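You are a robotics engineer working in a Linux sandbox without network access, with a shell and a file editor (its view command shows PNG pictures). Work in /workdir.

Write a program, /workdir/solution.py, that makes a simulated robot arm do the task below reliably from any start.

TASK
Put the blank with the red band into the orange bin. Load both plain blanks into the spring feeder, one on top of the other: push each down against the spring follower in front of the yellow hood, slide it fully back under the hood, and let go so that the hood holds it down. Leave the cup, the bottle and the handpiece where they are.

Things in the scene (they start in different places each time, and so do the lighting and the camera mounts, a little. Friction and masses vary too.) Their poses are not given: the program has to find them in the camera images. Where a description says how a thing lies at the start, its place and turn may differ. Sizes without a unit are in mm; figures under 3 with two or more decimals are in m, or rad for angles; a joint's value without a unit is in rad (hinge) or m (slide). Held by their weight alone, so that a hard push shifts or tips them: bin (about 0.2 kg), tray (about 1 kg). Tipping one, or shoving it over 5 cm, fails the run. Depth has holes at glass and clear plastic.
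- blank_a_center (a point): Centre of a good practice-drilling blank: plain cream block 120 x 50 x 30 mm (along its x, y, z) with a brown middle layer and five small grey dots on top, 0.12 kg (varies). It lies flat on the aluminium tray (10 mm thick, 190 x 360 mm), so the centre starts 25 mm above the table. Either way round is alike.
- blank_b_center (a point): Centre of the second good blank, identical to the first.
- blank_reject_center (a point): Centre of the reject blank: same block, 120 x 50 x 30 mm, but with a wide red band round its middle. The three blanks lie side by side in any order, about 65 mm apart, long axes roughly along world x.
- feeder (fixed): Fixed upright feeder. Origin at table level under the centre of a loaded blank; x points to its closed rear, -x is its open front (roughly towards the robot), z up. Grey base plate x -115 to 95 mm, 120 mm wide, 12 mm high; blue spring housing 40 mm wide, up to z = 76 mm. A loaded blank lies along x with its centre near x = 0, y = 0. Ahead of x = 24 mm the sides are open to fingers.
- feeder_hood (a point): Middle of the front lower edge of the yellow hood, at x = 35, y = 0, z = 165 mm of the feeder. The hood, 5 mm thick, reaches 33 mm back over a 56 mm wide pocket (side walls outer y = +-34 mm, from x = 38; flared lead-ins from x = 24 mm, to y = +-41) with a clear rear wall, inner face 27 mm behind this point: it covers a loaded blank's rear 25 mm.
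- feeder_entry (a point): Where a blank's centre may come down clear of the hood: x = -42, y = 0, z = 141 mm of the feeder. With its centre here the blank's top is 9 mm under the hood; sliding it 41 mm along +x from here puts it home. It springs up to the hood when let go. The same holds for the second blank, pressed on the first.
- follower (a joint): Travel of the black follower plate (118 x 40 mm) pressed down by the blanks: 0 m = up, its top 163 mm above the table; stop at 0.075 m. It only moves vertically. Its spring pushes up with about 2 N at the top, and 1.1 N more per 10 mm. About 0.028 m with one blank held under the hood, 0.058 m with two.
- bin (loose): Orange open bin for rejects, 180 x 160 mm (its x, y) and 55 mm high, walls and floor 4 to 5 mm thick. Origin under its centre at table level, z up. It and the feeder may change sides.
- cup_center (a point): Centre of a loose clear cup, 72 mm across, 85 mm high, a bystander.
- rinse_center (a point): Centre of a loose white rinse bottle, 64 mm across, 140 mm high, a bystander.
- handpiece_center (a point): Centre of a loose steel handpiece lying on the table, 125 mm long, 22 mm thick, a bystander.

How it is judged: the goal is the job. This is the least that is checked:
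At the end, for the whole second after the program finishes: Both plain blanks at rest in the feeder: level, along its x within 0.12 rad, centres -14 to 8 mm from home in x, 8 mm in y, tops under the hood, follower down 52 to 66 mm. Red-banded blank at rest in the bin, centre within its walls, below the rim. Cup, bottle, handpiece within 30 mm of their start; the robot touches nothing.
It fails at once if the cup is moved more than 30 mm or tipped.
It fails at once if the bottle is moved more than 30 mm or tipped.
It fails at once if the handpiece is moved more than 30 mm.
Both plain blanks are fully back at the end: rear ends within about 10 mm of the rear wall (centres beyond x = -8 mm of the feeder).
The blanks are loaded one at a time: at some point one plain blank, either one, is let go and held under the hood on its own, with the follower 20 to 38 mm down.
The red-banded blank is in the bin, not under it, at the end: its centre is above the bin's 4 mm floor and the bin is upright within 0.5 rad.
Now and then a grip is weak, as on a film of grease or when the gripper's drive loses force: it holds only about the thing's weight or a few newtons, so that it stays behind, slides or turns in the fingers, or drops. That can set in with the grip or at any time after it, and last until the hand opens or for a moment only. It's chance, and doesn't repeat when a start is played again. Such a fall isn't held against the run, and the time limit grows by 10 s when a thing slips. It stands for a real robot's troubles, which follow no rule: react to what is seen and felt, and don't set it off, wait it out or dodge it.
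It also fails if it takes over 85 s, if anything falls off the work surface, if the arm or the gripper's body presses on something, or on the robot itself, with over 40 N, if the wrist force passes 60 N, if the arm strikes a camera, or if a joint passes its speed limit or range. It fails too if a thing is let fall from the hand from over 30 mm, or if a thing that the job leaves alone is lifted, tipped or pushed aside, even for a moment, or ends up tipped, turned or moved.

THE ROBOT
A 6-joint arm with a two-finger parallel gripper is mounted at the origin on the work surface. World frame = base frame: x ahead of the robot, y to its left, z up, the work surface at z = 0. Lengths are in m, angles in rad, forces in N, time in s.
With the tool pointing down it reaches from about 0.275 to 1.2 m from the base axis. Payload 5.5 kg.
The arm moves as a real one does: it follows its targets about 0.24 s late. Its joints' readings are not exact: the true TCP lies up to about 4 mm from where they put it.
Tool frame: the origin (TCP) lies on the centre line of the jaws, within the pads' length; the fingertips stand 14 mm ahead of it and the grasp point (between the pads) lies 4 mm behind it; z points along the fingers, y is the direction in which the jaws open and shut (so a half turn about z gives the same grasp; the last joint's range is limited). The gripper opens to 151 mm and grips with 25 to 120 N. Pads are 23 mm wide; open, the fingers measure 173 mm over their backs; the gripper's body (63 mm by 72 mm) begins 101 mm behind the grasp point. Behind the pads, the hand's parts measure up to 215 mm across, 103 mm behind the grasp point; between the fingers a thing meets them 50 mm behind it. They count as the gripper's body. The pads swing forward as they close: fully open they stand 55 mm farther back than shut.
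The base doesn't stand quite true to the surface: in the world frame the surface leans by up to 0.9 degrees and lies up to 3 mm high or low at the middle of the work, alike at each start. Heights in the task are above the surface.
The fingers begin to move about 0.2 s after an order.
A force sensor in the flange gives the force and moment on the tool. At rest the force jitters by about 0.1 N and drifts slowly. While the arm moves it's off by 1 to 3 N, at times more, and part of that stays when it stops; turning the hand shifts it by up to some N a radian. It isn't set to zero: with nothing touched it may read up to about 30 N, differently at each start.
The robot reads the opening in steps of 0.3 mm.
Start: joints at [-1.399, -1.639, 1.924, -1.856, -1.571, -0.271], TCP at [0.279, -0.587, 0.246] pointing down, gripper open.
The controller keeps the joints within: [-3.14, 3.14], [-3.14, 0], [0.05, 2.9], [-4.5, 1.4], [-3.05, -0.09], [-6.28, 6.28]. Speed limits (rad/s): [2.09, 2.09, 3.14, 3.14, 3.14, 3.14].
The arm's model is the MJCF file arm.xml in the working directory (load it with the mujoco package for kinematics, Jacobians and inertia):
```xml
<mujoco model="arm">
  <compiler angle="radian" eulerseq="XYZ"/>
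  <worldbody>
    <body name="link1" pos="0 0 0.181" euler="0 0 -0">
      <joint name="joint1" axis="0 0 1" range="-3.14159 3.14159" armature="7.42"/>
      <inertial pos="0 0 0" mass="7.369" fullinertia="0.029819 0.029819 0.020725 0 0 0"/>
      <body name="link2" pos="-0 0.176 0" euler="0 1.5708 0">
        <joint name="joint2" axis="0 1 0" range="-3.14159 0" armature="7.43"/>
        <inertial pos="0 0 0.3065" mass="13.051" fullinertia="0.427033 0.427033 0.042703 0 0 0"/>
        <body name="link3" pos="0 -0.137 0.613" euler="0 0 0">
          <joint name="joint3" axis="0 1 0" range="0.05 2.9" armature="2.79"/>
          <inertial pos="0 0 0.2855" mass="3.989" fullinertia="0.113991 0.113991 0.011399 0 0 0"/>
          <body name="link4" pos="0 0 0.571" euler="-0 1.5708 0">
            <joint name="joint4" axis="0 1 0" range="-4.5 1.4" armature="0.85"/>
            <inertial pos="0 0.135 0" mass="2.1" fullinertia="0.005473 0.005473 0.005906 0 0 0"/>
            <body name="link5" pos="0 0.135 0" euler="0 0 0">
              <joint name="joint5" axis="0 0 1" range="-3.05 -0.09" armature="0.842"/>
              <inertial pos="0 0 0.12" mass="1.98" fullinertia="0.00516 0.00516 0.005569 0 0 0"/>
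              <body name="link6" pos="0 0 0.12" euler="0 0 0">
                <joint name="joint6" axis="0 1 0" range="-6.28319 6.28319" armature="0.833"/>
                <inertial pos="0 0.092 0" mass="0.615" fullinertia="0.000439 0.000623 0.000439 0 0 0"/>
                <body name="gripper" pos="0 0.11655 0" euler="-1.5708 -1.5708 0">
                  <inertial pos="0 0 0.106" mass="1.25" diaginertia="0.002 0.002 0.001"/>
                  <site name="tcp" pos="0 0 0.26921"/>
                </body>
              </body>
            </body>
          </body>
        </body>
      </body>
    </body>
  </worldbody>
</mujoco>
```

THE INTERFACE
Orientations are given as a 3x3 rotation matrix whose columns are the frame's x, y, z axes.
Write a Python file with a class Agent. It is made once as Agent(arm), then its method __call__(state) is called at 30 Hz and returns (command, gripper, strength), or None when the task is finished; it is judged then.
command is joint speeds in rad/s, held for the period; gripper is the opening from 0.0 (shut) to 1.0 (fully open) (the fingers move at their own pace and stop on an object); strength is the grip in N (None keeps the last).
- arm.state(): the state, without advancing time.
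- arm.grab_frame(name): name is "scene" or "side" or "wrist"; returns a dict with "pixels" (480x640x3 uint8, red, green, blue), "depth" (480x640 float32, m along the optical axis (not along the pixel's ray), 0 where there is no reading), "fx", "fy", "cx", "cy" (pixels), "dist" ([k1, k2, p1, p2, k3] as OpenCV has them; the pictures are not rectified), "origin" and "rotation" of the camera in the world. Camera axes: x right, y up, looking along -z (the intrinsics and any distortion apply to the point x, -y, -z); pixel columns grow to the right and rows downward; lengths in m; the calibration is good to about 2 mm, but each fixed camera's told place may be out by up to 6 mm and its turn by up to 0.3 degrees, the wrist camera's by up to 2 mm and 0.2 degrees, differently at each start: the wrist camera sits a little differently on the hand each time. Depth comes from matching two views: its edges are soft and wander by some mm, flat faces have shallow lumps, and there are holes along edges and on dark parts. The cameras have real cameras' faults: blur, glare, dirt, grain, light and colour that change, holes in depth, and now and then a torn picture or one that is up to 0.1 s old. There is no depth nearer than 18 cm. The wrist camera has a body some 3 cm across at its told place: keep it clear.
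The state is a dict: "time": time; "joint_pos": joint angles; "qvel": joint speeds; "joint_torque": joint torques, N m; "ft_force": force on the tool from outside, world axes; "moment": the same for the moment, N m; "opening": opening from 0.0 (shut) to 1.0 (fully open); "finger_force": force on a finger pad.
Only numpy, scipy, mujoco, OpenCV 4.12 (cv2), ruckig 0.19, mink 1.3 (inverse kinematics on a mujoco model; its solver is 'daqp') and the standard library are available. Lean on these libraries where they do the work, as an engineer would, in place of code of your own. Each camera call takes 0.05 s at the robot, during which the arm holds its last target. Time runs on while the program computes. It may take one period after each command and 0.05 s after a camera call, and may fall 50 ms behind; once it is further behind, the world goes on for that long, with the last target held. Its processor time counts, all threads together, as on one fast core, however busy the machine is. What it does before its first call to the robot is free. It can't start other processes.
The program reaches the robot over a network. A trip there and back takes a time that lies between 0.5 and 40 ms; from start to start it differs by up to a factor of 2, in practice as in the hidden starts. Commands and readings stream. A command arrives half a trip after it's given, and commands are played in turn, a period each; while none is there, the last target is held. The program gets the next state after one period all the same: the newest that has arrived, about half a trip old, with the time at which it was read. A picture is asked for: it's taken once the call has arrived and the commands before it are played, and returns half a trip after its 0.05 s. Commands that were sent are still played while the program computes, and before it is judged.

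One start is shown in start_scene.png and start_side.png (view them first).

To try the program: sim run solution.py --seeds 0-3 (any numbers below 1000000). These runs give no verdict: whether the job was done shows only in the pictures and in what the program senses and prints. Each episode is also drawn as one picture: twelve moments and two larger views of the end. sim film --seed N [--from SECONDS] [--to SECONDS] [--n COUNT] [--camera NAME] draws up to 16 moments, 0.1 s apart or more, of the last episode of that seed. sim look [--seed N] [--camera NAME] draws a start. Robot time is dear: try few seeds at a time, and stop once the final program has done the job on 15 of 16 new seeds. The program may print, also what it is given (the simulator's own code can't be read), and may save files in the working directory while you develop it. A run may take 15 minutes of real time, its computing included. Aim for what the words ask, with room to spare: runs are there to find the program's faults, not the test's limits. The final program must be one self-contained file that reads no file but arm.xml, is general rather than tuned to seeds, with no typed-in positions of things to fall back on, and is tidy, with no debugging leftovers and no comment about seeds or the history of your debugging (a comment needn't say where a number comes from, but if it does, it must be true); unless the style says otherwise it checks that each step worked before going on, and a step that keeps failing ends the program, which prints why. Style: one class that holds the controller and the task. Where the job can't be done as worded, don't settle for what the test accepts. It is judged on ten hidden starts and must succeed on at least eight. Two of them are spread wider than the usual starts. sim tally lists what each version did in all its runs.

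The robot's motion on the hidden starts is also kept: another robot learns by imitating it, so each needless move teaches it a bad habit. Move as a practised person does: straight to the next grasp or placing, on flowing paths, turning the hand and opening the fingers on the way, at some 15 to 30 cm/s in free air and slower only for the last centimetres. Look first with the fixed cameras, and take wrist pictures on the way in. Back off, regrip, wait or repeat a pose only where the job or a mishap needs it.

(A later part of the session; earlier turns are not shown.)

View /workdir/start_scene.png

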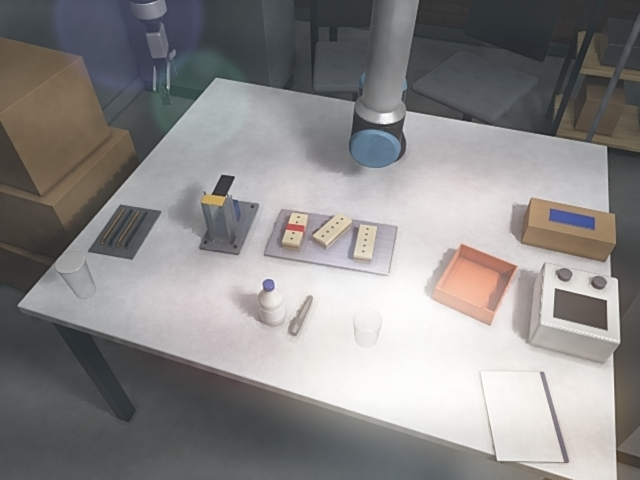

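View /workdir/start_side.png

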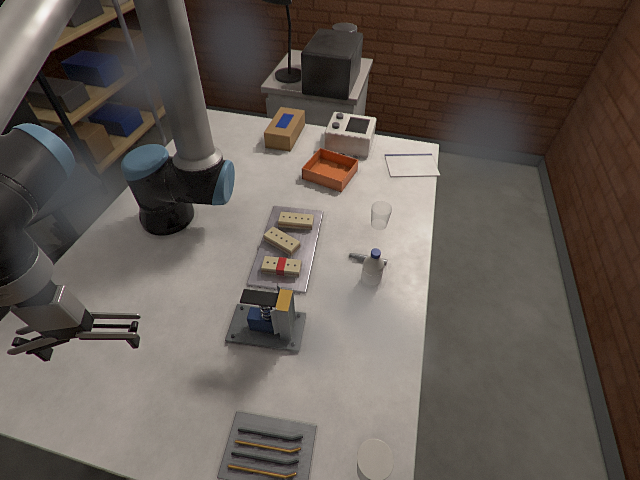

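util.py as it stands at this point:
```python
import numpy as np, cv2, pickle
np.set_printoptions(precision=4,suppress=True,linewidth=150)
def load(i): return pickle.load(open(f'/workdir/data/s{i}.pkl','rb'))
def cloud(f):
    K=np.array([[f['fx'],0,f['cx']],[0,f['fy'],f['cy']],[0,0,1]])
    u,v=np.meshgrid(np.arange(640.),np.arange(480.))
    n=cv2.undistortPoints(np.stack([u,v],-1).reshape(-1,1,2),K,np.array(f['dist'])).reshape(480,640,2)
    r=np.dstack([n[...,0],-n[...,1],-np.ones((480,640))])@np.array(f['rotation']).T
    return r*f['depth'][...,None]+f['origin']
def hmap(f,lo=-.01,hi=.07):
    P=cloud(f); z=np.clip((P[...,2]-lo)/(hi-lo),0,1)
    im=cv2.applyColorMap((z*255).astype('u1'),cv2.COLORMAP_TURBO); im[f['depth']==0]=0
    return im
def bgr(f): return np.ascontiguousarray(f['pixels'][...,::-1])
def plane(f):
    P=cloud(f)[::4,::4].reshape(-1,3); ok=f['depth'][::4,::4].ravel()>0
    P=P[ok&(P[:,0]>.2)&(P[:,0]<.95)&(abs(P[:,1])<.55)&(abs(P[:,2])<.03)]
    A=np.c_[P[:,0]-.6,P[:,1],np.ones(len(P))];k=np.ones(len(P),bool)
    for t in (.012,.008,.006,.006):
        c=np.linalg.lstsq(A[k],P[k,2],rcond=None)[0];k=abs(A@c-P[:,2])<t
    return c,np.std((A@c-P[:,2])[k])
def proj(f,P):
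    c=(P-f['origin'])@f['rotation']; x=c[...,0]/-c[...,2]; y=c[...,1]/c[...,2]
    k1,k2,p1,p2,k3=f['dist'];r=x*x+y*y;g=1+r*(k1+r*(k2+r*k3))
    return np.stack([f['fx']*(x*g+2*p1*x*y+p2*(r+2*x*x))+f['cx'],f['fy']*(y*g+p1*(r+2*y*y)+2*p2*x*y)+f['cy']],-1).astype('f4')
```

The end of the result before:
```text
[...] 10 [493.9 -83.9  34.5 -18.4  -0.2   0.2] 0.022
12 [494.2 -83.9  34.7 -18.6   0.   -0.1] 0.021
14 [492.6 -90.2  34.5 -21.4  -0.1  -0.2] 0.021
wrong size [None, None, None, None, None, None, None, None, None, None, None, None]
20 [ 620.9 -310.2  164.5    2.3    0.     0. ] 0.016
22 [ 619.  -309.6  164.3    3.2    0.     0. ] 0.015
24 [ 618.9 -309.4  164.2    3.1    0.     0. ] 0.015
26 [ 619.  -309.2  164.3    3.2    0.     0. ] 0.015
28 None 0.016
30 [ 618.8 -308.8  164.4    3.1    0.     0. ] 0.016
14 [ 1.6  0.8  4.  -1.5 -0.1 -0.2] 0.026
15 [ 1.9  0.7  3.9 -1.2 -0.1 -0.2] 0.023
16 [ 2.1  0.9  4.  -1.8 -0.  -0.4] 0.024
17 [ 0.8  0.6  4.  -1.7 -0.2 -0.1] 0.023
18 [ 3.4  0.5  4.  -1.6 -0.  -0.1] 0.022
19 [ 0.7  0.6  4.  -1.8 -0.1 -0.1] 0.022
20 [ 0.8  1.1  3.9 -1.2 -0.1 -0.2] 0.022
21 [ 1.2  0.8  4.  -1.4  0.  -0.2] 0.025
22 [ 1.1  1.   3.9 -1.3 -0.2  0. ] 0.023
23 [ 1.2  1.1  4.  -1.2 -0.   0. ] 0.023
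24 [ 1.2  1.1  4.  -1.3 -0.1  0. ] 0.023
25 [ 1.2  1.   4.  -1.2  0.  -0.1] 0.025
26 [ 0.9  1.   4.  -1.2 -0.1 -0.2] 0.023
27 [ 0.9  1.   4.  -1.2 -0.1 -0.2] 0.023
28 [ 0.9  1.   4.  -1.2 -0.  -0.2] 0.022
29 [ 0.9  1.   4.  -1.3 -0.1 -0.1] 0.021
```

```bash
cd /workdir; cat > devtail.py <<'E'

import os, pickle, time
_Base=Agent
class _Arm:
    def __init__(s,arm,o): s.arm=arm;s.o=o;s.n=0
    def state(s): return s.arm.state()
    def grab_frame(s,name):
        f=s.arm.grab_frame(name);s.n+=1
        pickle.dump((name,s.o.state['time'],f),open(f'{s.o.dir}/f{s.n:03d}.pkl','wb'));return f
class Agent(_Base):
    def __init__(s,arm):
        s.dir=f'/workdir/data/r{time.time_ns()%10**13//1000}';os.makedirs(s.dir);print(s.dir)
        super().__init__(_Arm(arm,s));s.lf=open(s.dir+'/log.pkl','wb');s.ff=open(s.dir+'/fits.pkl','wb')
    def __call__(s,st):
        r=super().__call__(st)
        pickle.dump((st,s.hand,s.planned([s.clock])[0],s.opening,s.held is not None),s.lf);s.lf.flush()
        return r
    def fit_face(s,frame,guess,size,level=False):
        r=super().fit_face(frame,guess,size,level)
        pickle.dump((s.arm.n,s.state['time'],frame['origin'],frame['rotation'],guess,size,level,r,s.feeder),s.ff);s.ff.flush()
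        return r
    def let_go(s,blank,place,rise):
        yield from super().let_go(blank,place,rise)
        s.say(f"left {'red' if blank['red'] else 'plain'} at {(s.relative(s.bin if blank['red'] else s.feeder,blank['pose'])*[1e3,1e3,1e3,57.3,57.3,57.3]).round(1)}")
E
cat > mk.sh <<'E'
cat solution.py devtail.py > dev.py
E
cat >> util.py <<'E'
def seq(fn):
    out=[];f=open(fn,'rb')
    while True:
        try: out.append(pickle.load(f))
        except Exception: return out
U=np.array([1e3,1e3,1e3,57.3,57.3,57.3])
def fits(d):
    for n,t,o,R,g,size,lv,r,F in seq(f'data/{d}/fits.pkl'):
        print(n,f'{t:.2f}','hood' if lv else 'grip' if np.linalg.norm(o)<.3 else 'blank',size[1],(g*U).round(1),None if r is None else (r*U).round(1))
def trace(d,t0=0,t1=99,k=3):
    L=seq(f'data/{d}/log.pkl');f0=L[0][0]['ft_force']
    for st,h,p,o,held in L[::k]:
        if t0<=st['time']<=t1: print(f"{st['time']:.2f}",(h*U).round(1),((p-h)*U)[:3].round(1),(st['ft_force']-f0).round(1),round(st['opening']*151,1),round(st['finger_force'],1),held)
def plot(d,fn='m.png'):
    L=seq(f'data/{d}/log.pkl');t=np.array([l[0]['time'] for l in L]);H=np.array([l[1] for l in L]);F=np.array([l[0]['ft_force'] for l in L]);F-=F[0]
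    v=np.linalg.norm(np.diff(H[:,:3],axis=0),axis=1)/np.maximum(np.diff(t),1e-3)
    im=np.full((900,1800,3),255,'u1');X=lambda t:t/L[-1][0]['time']*1780+10
    for s in range(int(t[-1])+1): cv2.line(im,(int(X(s)),0),(int(X(s)),900),(225,)*3);cv2.putText(im,str(s),(int(X(s)),895),0,.4,(0,0,0))
    def c(t,y,col): cv2.polylines(im,[np.c_[X(t),y].astype('i4')],False,col,1,cv2.LINE_AA)
    for y in (300,600,200,100,780): cv2.line(im,(0,y),(1800,y),(200,)*3)
    c(t[1:],300-v*1000*.8,(0,0,0));c(t,600-H[:,2]*1000,(255,0,0));c(t,600-np.array([l[0]['opening'] for l in L])*151,(0,150,0))
    for k,col in enumerate([(0,0,255),(0,160,0),(255,0,0)]): c(t,780-F[:,k]*6,col)
    cv2.imwrite(fn,im)
def sheet(d,ns,fn='m.png',cols=4,sc=.75,depth=False):
    ims=[]
    for n in ns:
        name,t,f=pickle.load(open(f'data/{d}/f{n:03d}.pkl','rb'));im=bgr(f);cv2.putText(im,f'{n} {t:.2f}',(5,30),0,1,(0,255,0),2);ims.append(im)
        if depth: ims.append(hmap(f,*depth))
    ims+=[ims[0]*0]*(-len(ims)%cols)
    cv2.imwrite(fn,cv2.resize(np.vstack([np.hstack(ims[i:i+cols]) for i in range(0,len(ims),cols)]),None,fx=sc,fy=sc,interpolation=cv2.INTER_AREA))
E
sh mk.sh; df -h /workdir | tail -1; time sim run dev.py --seeds 0-1
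```

```text
/dev/vda        252G  2.0G   80G   3% /
seed 0: ran (32.09 s, 0.52 s of it while the program computed)
  peaks (forces smoothed over 0.04 s; joint_speed as a share of its limit): {'wrist_N': 9.55, 'joint_speed': 0.29}
  printed:
    /workdir/data/r8220839603
     12.1 s: left plain at [ 13.6   0.2 164.8   0.6  -0.3   0.5]
     22.3 s: left plain at [ 1.24e+01 -3.00e-01  1.65e+02  1.40e+00 -1.00e-01  3.00e-01]
     30.4 s: left red at [-0.4  0.1 35.  -0.9  0.1  0.1]
     30.4 s: done: the reject is in the bin and both plain blanks are in the feeder
seed 1: ran (37.4 s, 0.58 s of it while the program computed)
  peaks (forces smoothed over 0.04 s; joint_speed as a share of its limit): {'wrist_N': 10.36, 'joint_speed': 0.31}
  printed:
    /workdir/data/r8220839729
     12.4 s: left plain at [ 12.6  -0.9 164.9   2.2  -0.3   0.2]
     15.8 s: the blank has slipped out of the fingers
     19.0 s: the blank has slipped out of the fingers
     28.1 s: left plain at [ 13.3  -0.  165.1   0.5  -0.2  -0.2]
     35.8 s: left red at [-1.9  0.  34.1  0.1  0.   0. ]
     35.8 s: done: the reject is in the bin and both plain blanks are in the feeder
seed 0 drawn, picture: /workdir/pics/film_16_0.png
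seed 1 drawn, picture: /workdir/pics/film_16_1.png
2 run

real	1m0.212s
user	0m0.027s
sys	0m0.004s
```

```bash
cd /workdir; python -c "
from util import *
fits('r8220839603');plot('r8220839603','m2.png');sheet('r8220839603',[8,9,10,11,12,13],depth=(.12,.18))
trace('r8220839729',14,20,2)"
```

View /workdir/m.png

View /workdir/m2.png

View /workdir/pics/film_16_1.png

```text
4 3.31 blank 0.05 [468.  -26.   39.9 -24.    0.    0. ] [467.9 -22.7  36.2 -23.2  -0.1  -0.3]
5 3.48 blank 0.05 [468.  -26.   39.9 -24.    0.    0. ] [470.1 -23.7  36.2 -22.7  -0.2   0.3]
6 5.62 grip 0.05 [-0.  0.  9.  0.  0.  0.] [-1.   0.5  8.6 -0.7  0.  -0.2]
7 7.28 hood 0.068 [579.  368.4 168.4 -18.    0.    0. ] None
8 7.45 hood 0.068 [579.  368.4 168.4 -18.    0.    0. ] [578.5 368.6 167.2 -14.6   0.    0. ]
9 7.62 hood 0.068 [579.  368.4 168.4 -18.    0.    0. ] [578.6 368.8 167.3 -14.6   0.    0. ]
10 7.72 grip 0.05 [-1.   0.5  8.6 -0.7  0.  -0.2] [-1.2  0.4  8.6 -0.3  0.1 -0.4]
11 8.68 grip 0.05 [-1.2  0.4  8.6 -0.3  0.1 -0.4] [-0.8  0.3  8.6 -0.8 -0.3 -0.3]
12 9.05 grip 0.05 [-0.8  0.3  8.6 -0.8 -0.3 -0.3] [-0.8  0.1  8.6 -0.4 -0.3 -0.1]
13 11.65 blank 0.05 [528.3 381.9 162.3 -14.6   0.    0. ] [542.  378.5 162.2 -13.8  -0.3   0.4]
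14 11.82 blank 0.05 [528.3 381.9 162.3 -14.6   0.    0. ] None
15 11.99 blank 0.05 [528.3 381.9 162.3 -14.6   0.    0. ] [542.  378.5 162.1 -14.   -0.3   0.5]
16 13.56 blank 0.05 [494.1  96.3  36.9  -6.    0.    0. ] [492.5  94.2  36.6  -4.2   0.1  -0.4]
17 13.72 blank 0.05 [494.1  96.3  36.9  -6.    0.    0. ] [492.5  94.4  36.6  -3.6  -0.4   0.2]
18 15.93 grip 0.05 [-0.  0.  9.  0.  0.  0.] None
19 16.02 grip 0.05 [-0.  0.  9.  0.  0.  0.] [-1.6 -0.   8.6  0.   0.3 -0.3]
20 17.46 hood 0.068 [578.6 368.8 167.3 -14.6   0.    0. ] [578.1 369.  167.1 -14.7   0.    0. ]
21 17.56 grip 0.05 [-1.6 -0.   8.6  0.   0.3 -0.3] [ 0.6  0.9  8.6 -3.5  0.2 -0.1]
22 18.49 grip 0.05 [ 0.6  0.9  8.6 -3.5  0.2 -0.1] [-0.2  1.   8.6 -1.8 -0.   0. ]
23 18.90 grip 0.05 [-0.2  1.   8.6 -1.8 -0.   0. ] [-0.   0.9  8.6 -1.6 -0.1  0.1]
24 21.50 blank 0.05 [527.8 382.1 162.1 -14.7   0.    0. ] None
25 21.67 blank 0.05 [527.8 382.1 162.1 -14.7   0.    0. ] [540.8 378.6 162.2 -13.3  -0.4   0.2]
26 21.83 blank 0.05 [527.8 382.1 162.1 -14.7   0.    0. ] None
27 22.00 blank 0.05 [527.8 382.1 162.1 -14.7   0.    0. ] None
28 22.17 blank 0.05 [527.8 382.1 162.1 -14.7   0.    0. ] [540.2 378.6 162.1 -13.3  -0.1   0.3]
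29 23.47 blank 0.05 [530.1 204.3  37.5 -36.    0.    0. ] [525.9 202.7  36.9 -29.3  -0.2   0.5]
30 23.63 blank 0.05 [530.1 204.3  37.5 -36.    0.    0. ] [525.  203.1  36.9 -29.3  -0.1   0. ]
31 26.01 grip 0.05 [-0.  0.  9.  0.  0.  0.] [ 0.8  0.6  8.8 -1.6  0.4 -0.1]
32 28.54 grip 0.05 [ 0.8  0.6  8.8 -1.6  0.4 -0.1] [0.3 0.4 8.6 0.  0.2 0.1]
33 30.34 blank 0.05 [ 394.1 -335.7   28.5    6.     0.     0. ] [ 393.7 -335.7   29.5    5.1    0.1    0.1]
14.01 [518.2 182.8  82.1 -47.8   0.   -0. ] [  0.4  -1.8 -14.4] [ 1.6  0.8 -0.1] 70.1 0.0 False
14.07 [518.1 182.4  78.5 -47.8  -0.    0. ] [  0.9  -1.8 -16.2] [1.3 1.7 0.5] 70.1 0.0 False
14.14 [518.3 182.   75.3 -47.6  -0.1   0.1] [  0.8  -1.4 -18.3] [1.  1.4 0.9] 70.1 0.0 False
14.21 [518.5 181.6  71.7 -47.3  -0.1   0.1] [  0.5  -1.  -20. ] [1.3 1.3 1.3] 70.1 0.0 False
14.28 [518.7 181.3  67.6 -47.   -0.2   0.2] [  0.4  -0.7 -21.2] [0.8 1.3 1. ] 70.1 0.0 False
14.34 [518.9 181.   63.  -46.8  -0.2   0.2] [  0.2  -0.4 -22. ] [0.5 1.3 1.1] 70.1 0.0 False
14.41 [519.  180.8  58.1 -46.6  -0.2   0.2] [  0.2  -0.3 -22.4] [0.9 1.8 0.5] 70.1 0.0 False
14.47 [519.1 180.7  53.1 -46.5  -0.3   0.2] [  0.1  -0.2 -22.2] [ 0.7  2.1 -0. ] 70.1 0.0 False
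14.54 [519.2 180.7  48.  -46.5  -0.3   0.2] [  0.   -0.1 -19.6] [1.3 2.  0.5] 70.1 0.0 False
14.61 [519.2 180.6  42.8 -46.4  -0.3   0.2] [ -0.   -0.1 -15. ] [1.4 1.7 0.4] 70.1 0.0 False
14.68 [519.2 180.6  38.2 -46.4  -0.3   0.2] [  0.   -0.  -10.4] [ 1.7  1.5 -0.3] 70.1 0.0 False
14.74 [519.2 180.6  34.5 -46.4  -0.3   0.2] [ 0.1 -0.  -6.7] [1.1 0.8 0.5] 70.1 0.0 False
14.81 [519.1 180.6  32.  -46.4  -0.3   0.2] [ 0.1 -0.  -4.1] [ 1.4  1.1 -0.4] 70.1 0.0 False
14.88 [519.1 180.6  30.3 -46.4  -0.3   0.2] [ 0.1  0.  -2.5] [1.4 1.4 0.2] 70.1 0.0 False
14.94 [519.2 180.6  29.3 -46.4  -0.3   0.2] [ 0.1  0.  -1.5] [0.6 1.6 0.2] 70.1 0.0 False
15.01 [519.2 180.6  28.7 -46.4  -0.3   0.2] [ 0.   0.  -0.9] [1.1 0.9 0.4] 70.1 0.0 False
15.07 [519.2 180.6  28.3 -46.4  -0.3   0.2] [ 0.   0.  -0.5] [1.3 1.5 0.3] 69.4 0.0 False
15.14 [519.2 180.6  28.1 -46.4  -0.3   0.2] [ 0.   0.  -0.3] [1.1 1.  0.4] 59.5 0.0 False
15.21 [519.2 180.6  28.  -46.4  -0.3   0.2] [-0.   0.  -0.2] [-9.8 -0.3 36.3] 49.4 23.2 True
15.28 [519.6 180.6  28.3 -46.4  -0.3   0.3] [-0.4 -0.   0.5] [-0.6  1.9  6.7] 49.0 34.4 True
15.34 [519.7 180.6  28.3 -46.4  -0.3   0.3] [-0.4 -0.   4.2] [-0.1  1.6  6.9] 49.0 34.4 True
15.41 [519.6 180.6  28.3 -46.4  -0.3   0.3] [-0.3 -0.  11.8] [1.3 0.9 0.3] 49.0 33.6 True
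15.47 [519.1 180.6  28.9 -46.4  -0.3   0.2] [ 0.1  0.  22.2] [ 1.   0.7 -1.6] 49.4 26.5 True
15.54 [519.  180.5  31.2 -46.4  -0.3   0.2] [ 0.3  0.  32.4] [ 1.   1.3 -1.9] 50.0 4.7 True
15.61 [518.9 180.5  35.8 -46.4  -0.3   0.2] [ 0.3  0.  40.4] [ 0.9  1.2 -2.3] 50.0 4.0 True
15.68 [519.1 180.5  42.9 -46.4  -0.3   0.2] [ 0.2  0.  46. ] [ 0.5  1.6 -1.6] 50.0 3.1 True
15.74 [519.3 180.5  51.9 -46.4  -0.3   0.2] [-0.   0.  49.7] [ 0.9  2.5 -1.7] 43.6 0.0 True
15.81 [519.5 180.6  62.3 -46.4  -0.3   0.2] [-0.3  0.  39.3] [ 1.7  1.7 -1.7] 26.7 0.0 False
15.88 [519.7 180.6  73.4 -46.4  -0.3   0.2] [-0.5 -0.  28.2] [0.8 0.8 0.1] 9.6 0.0 False
15.94 [520.  180.6  83.1 -46.4  -0.3   0.3] [-0.8 -0.  18.4] [2.2 0.8 1.2] 0.3 0.0 False
16.01 [520.  180.6  90.1 -46.4  -0.3   0.3] [-0.8 -0.  11.5] [1.2 0.4 1. ] 0.6 0.0 False
16.07 [519.8 180.6  94.6 -46.4  -0.3   0.3] [-0.6 -0.   7. ] [ 0.9  0.7 -0.1] 10.2 0.0 False
16.14 [519.7 180.6  97.4 -46.4  -0.3   0.3] [-0.4 -0.   4.2] [ 0.9  0.9 -0.2] 21.0 0.0 False
16.21 [519.5 180.6  99.1 -46.4  -0.3   0.3] [-0.3 -0.   2.5] [ 0.8  1.  -0.2] 31.5 0.0 False
16.27 [519.4 180.6 100.1 -46.4  -0.3   0.3] [-0.2 -0.   1.5] [ 1.2  1.6 -0.1] 42.4 0.0 False
16.34 [519.3 180.6 100.7 -46.4  -0.3   0.2] [-0.1 -0.   0.9] [ 1.2  1.2 -0.2] 53.2 0.0 False
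16.49 [519.3 180.6 101.3 -46.4  -0.3   0.2] [-0.  -0.   0.3] [0.8 1.4 0. ] 70.1 0.0 False
16.56 [519.2 180.6 101.4 -46.4  -0.3   0.2] [-0.  -0.   0.2] [ 1.1  1.2 -0.9] 70.1 0.0 False
16.77 [519.2 180.6 101.6 -46.4  -0.3   0.2] [-0.   0.  -0.3] [ 1.2  1.1 -0.4] 70.1 0.0 False
16.84 [519.2 180.6 101.6 -46.4  -0.3   0.2] [ 0.   0.1 -2.3] [ 1.   1.1 -0.5] 70.1 0.0 False
16.99 [519.2 180.6 101.2 -46.4  -0.3   0.2] [-0.   0.3 -6.4] [ 0.9  1.1 -0.3] 70.1 0.0 False
17.06 [519.3 180.6 100.8 -46.4  -0.3   0.2] [ -0.1   0.4 -11.3] [0.8 1.  0.6] 70.1 0.0 False
17.12 [519.4 180.7  99.6 -46.4  -0.3   0.3] [ -0.2   0.6 -15.5] [0.9 1.8 0.9] 70.1 0.0 False
17.19 [519.4 180.7  97.2 -46.4  -0.3   0.3] [ -0.2   0.8 -19.6] [ 1.1  2.3 -0. ] 70.1 0.0 False
17.26 [519.4 180.9  93.7 -46.4  -0.3   0.3] [ -0.1   0.9 -24. ] [0.6 0.6 0.4] 70.1 0.0 False
17.32 [519.4 181.1  89.4 -46.4  -0.3   0.4] [ -0.    0.8 -26.5] [ 1.   1.  -0.2] 70.1 0.0 False
17.39 [519.5 181.3  84.  -46.4  -0.3   0.4] [ -0.    0.5 -26.6] [ 1.3  0.5 -0.1] 70.1 0.0 False
17.46 [519.5 181.5  77.9 -46.5  -0.3   0.4] [ -0.    0.4 -25.9] [1.6 1.2 1.1] 70.1 0.0 False
17.52 [519.5 181.6  71.7 -46.5  -0.3   0.4] [ -0.    0.3 -25.1] [1.6 1.2 0.5] 70.1 0.0 False
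17.59 [519.5 181.7  65.7 -46.5  -0.3   0.4] [  0.    0.2 -24.4] [1.4 1.9 0.2] 70.1 0.0 False
17.66 [519.6 181.7  59.9 -46.5  -0.3   0.4] [  0.    0.1 -23.9] [ 0.5  1.3 -0.1] 70.1 0.0 False
17.73 [519.6 181.8  54.3 -46.5  -0.3   0.4] [  0.    0.1 -23.1] [1.5 2.9 0.4] 70.1 0.0 False
17.79 [519.7 181.8  48.8 -46.6  -0.3   0.4] [ -0.    0.1 -20.3] [1.5 1.6 0.4] 70.1 0.0 False
17.86 [519.7 181.8  43.5 -46.6  -0.3   0.4] [ -0.    0.  -15.6] [2.4 1.7 0.8] 70.1 0.0 False
17.93 [519.7 181.9  38.6 -46.6  -0.3   0.4] [  0.    0.  -10.7] [1.3 1.4 0. ] 70.1 0.0 False
17.99 [519.6 181.9  34.8 -46.6  -0.3   0.4] [ 0.1  0.  -7. ] [ 0.9  1.3 -0.3] 70.1 0.0 False
18.06 [519.6 181.9  32.2 -46.6  -0.3   0.4] [ 0.1  0.  -4.3] [1.7 1.6 0. ] 70.1 0.0 False
18.12 [519.6 181.9  30.5 -46.6  -0.3   0.4] [ 0.1  0.  -2.6] [1.4 1.  0.4] 70.1 0.0 False
18.19 [519.6 181.9  29.4 -46.6  -0.3   0.4] [ 0.1  0.  -1.6] [1.5 0.9 0.8] 70.1 0.0 False
18.26 [519.6 181.9  28.8 -46.6  -0.3   0.4] [ 0.   0.  -0.9] [1.7 0.9 0.5] 70.1 0.0 False
18.32 [519.6 181.9  28.4 -46.6  -0.3   0.4] [ 0.   0.  -0.6] [1.2 0.8 0.7] 69.4 0.0 False
18.39 [519.6 181.9  28.2 -46.6  -0.3   0.4] [ 0.   0.  -0.3] [1.6 0.8 0.1] 59.5 0.0 False
18.46 [519.7 181.9  28.1 -46.6  -0.3   0.4] [ 0.   0.  -0.2] [-6.7  3.1 41. ] 49.4 23.1 True
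18.52 [520.1 181.9  28.3 -46.6  -0.3   0.4] [-0.4 -0.   0.5] [-0.2  1.5  7.4] 49.0 34.7 True
18.59 [520.1 181.9  28.3 -46.6  -0.3   0.4] [-0.4 -0.   4.2] [-0.4  1.4  7.5] 49.0 34.8 True
18.66 [520.  181.9  28.4 -46.6  -0.3   0.4] [-0.3 -0.  11.8] [1.7 0.9 0.9] 48.7 34.1 True
18.73 [519.6 181.9  29.  -46.6  -0.3   0.4] [ 0.1  0.  22.2] [ 1.1  0.5 -1.6] 49.4 26.5 True
18.79 [519.4 181.9  31.3 -46.6  -0.2   0.4] [ 0.3  0.  32.4] [ 0.9  1.3 -1.8] 49.7 7.9 True
18.86 [519.4 181.9  35.9 -46.6  -0.2   0.4] [ 0.3  0.  40.4] [ 1.3  1.5 -1.2] 49.7 6.6 True
18.93 [519.5 181.9  42.9 -46.6  -0.2   0.4] [ 0.2  0.  46.1] [ 1.2  1.2 -1.3] 49.7 5.0 True
18.99 [519.7 181.9  52.  -46.6  -0.2   0.4] [-0.   0.  49.7] [ 0.9  1.6 -1.3] 42.4 0.0 True
19.06 [519.9 181.9  62.3 -46.6  -0.2   0.4] [-0.3  0.  39.3] [ 0.7  1.  -1.5] 25.5 0.0 False
19.12 [520.2 181.9  73.5 -46.6  -0.3   0.4] [-0.5 -0.  28.2] [ 0.5  0.1 -0.8] 8.0 0.0 False
19.19 [520.5 181.9  83.2 -46.6  -0.3   0.4] [-0.8 -0.  18.4] [1.  1.  0.8] 0.0 0.0 False
19.26 [520.5 181.9  90.1 -46.6  -0.3   0.4] [-0.8 -0.  11.5] [1.8 0.4 0.3] 0.6 0.0 False
19.32 [520.3 181.9  94.6 -46.6  -0.3   0.4] [-0.6 -0.   7. ] [1.3 0.8 0.1] 10.2 0.0 False
19.39 [520.1 181.9  97.4 -46.6  -0.3   0.4] [-0.4 -0.   4.2] [ 1.9  0.7 -0.4] 21.0 0.0 False
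19.46 [519.9 181.9  99.1 -46.6  -0.3   0.4] [-0.3 -0.   2.5] [ 1.7  0.8 -0.1] 31.5 0.0 False
19.52 [519.8 181.9 100.2 -46.6  -0.3   0.4] [-0.2 -0.   1.5] [ 1.2  0.4 -0.5] 42.4 0.0 False
19.59 [519.8 181.9 100.8 -46.6  -0.3   0.4] [-0.1 -0.   0.9] [ 1.2  0.6 -0.4] 53.2 0.0 False
19.73 [519.7 181.9 101.4 -46.6  -0.3   0.4] [-0.  -0.   0.3] [ 0.9  1.  -0.4] 70.1 0.0 False
19.80 [519.7 181.9 101.5 -46.6  -0.3   0.4] [-0.  -0.   0.2] [ 1.2  0.7 -0.3] 70.1 0.0 False
```

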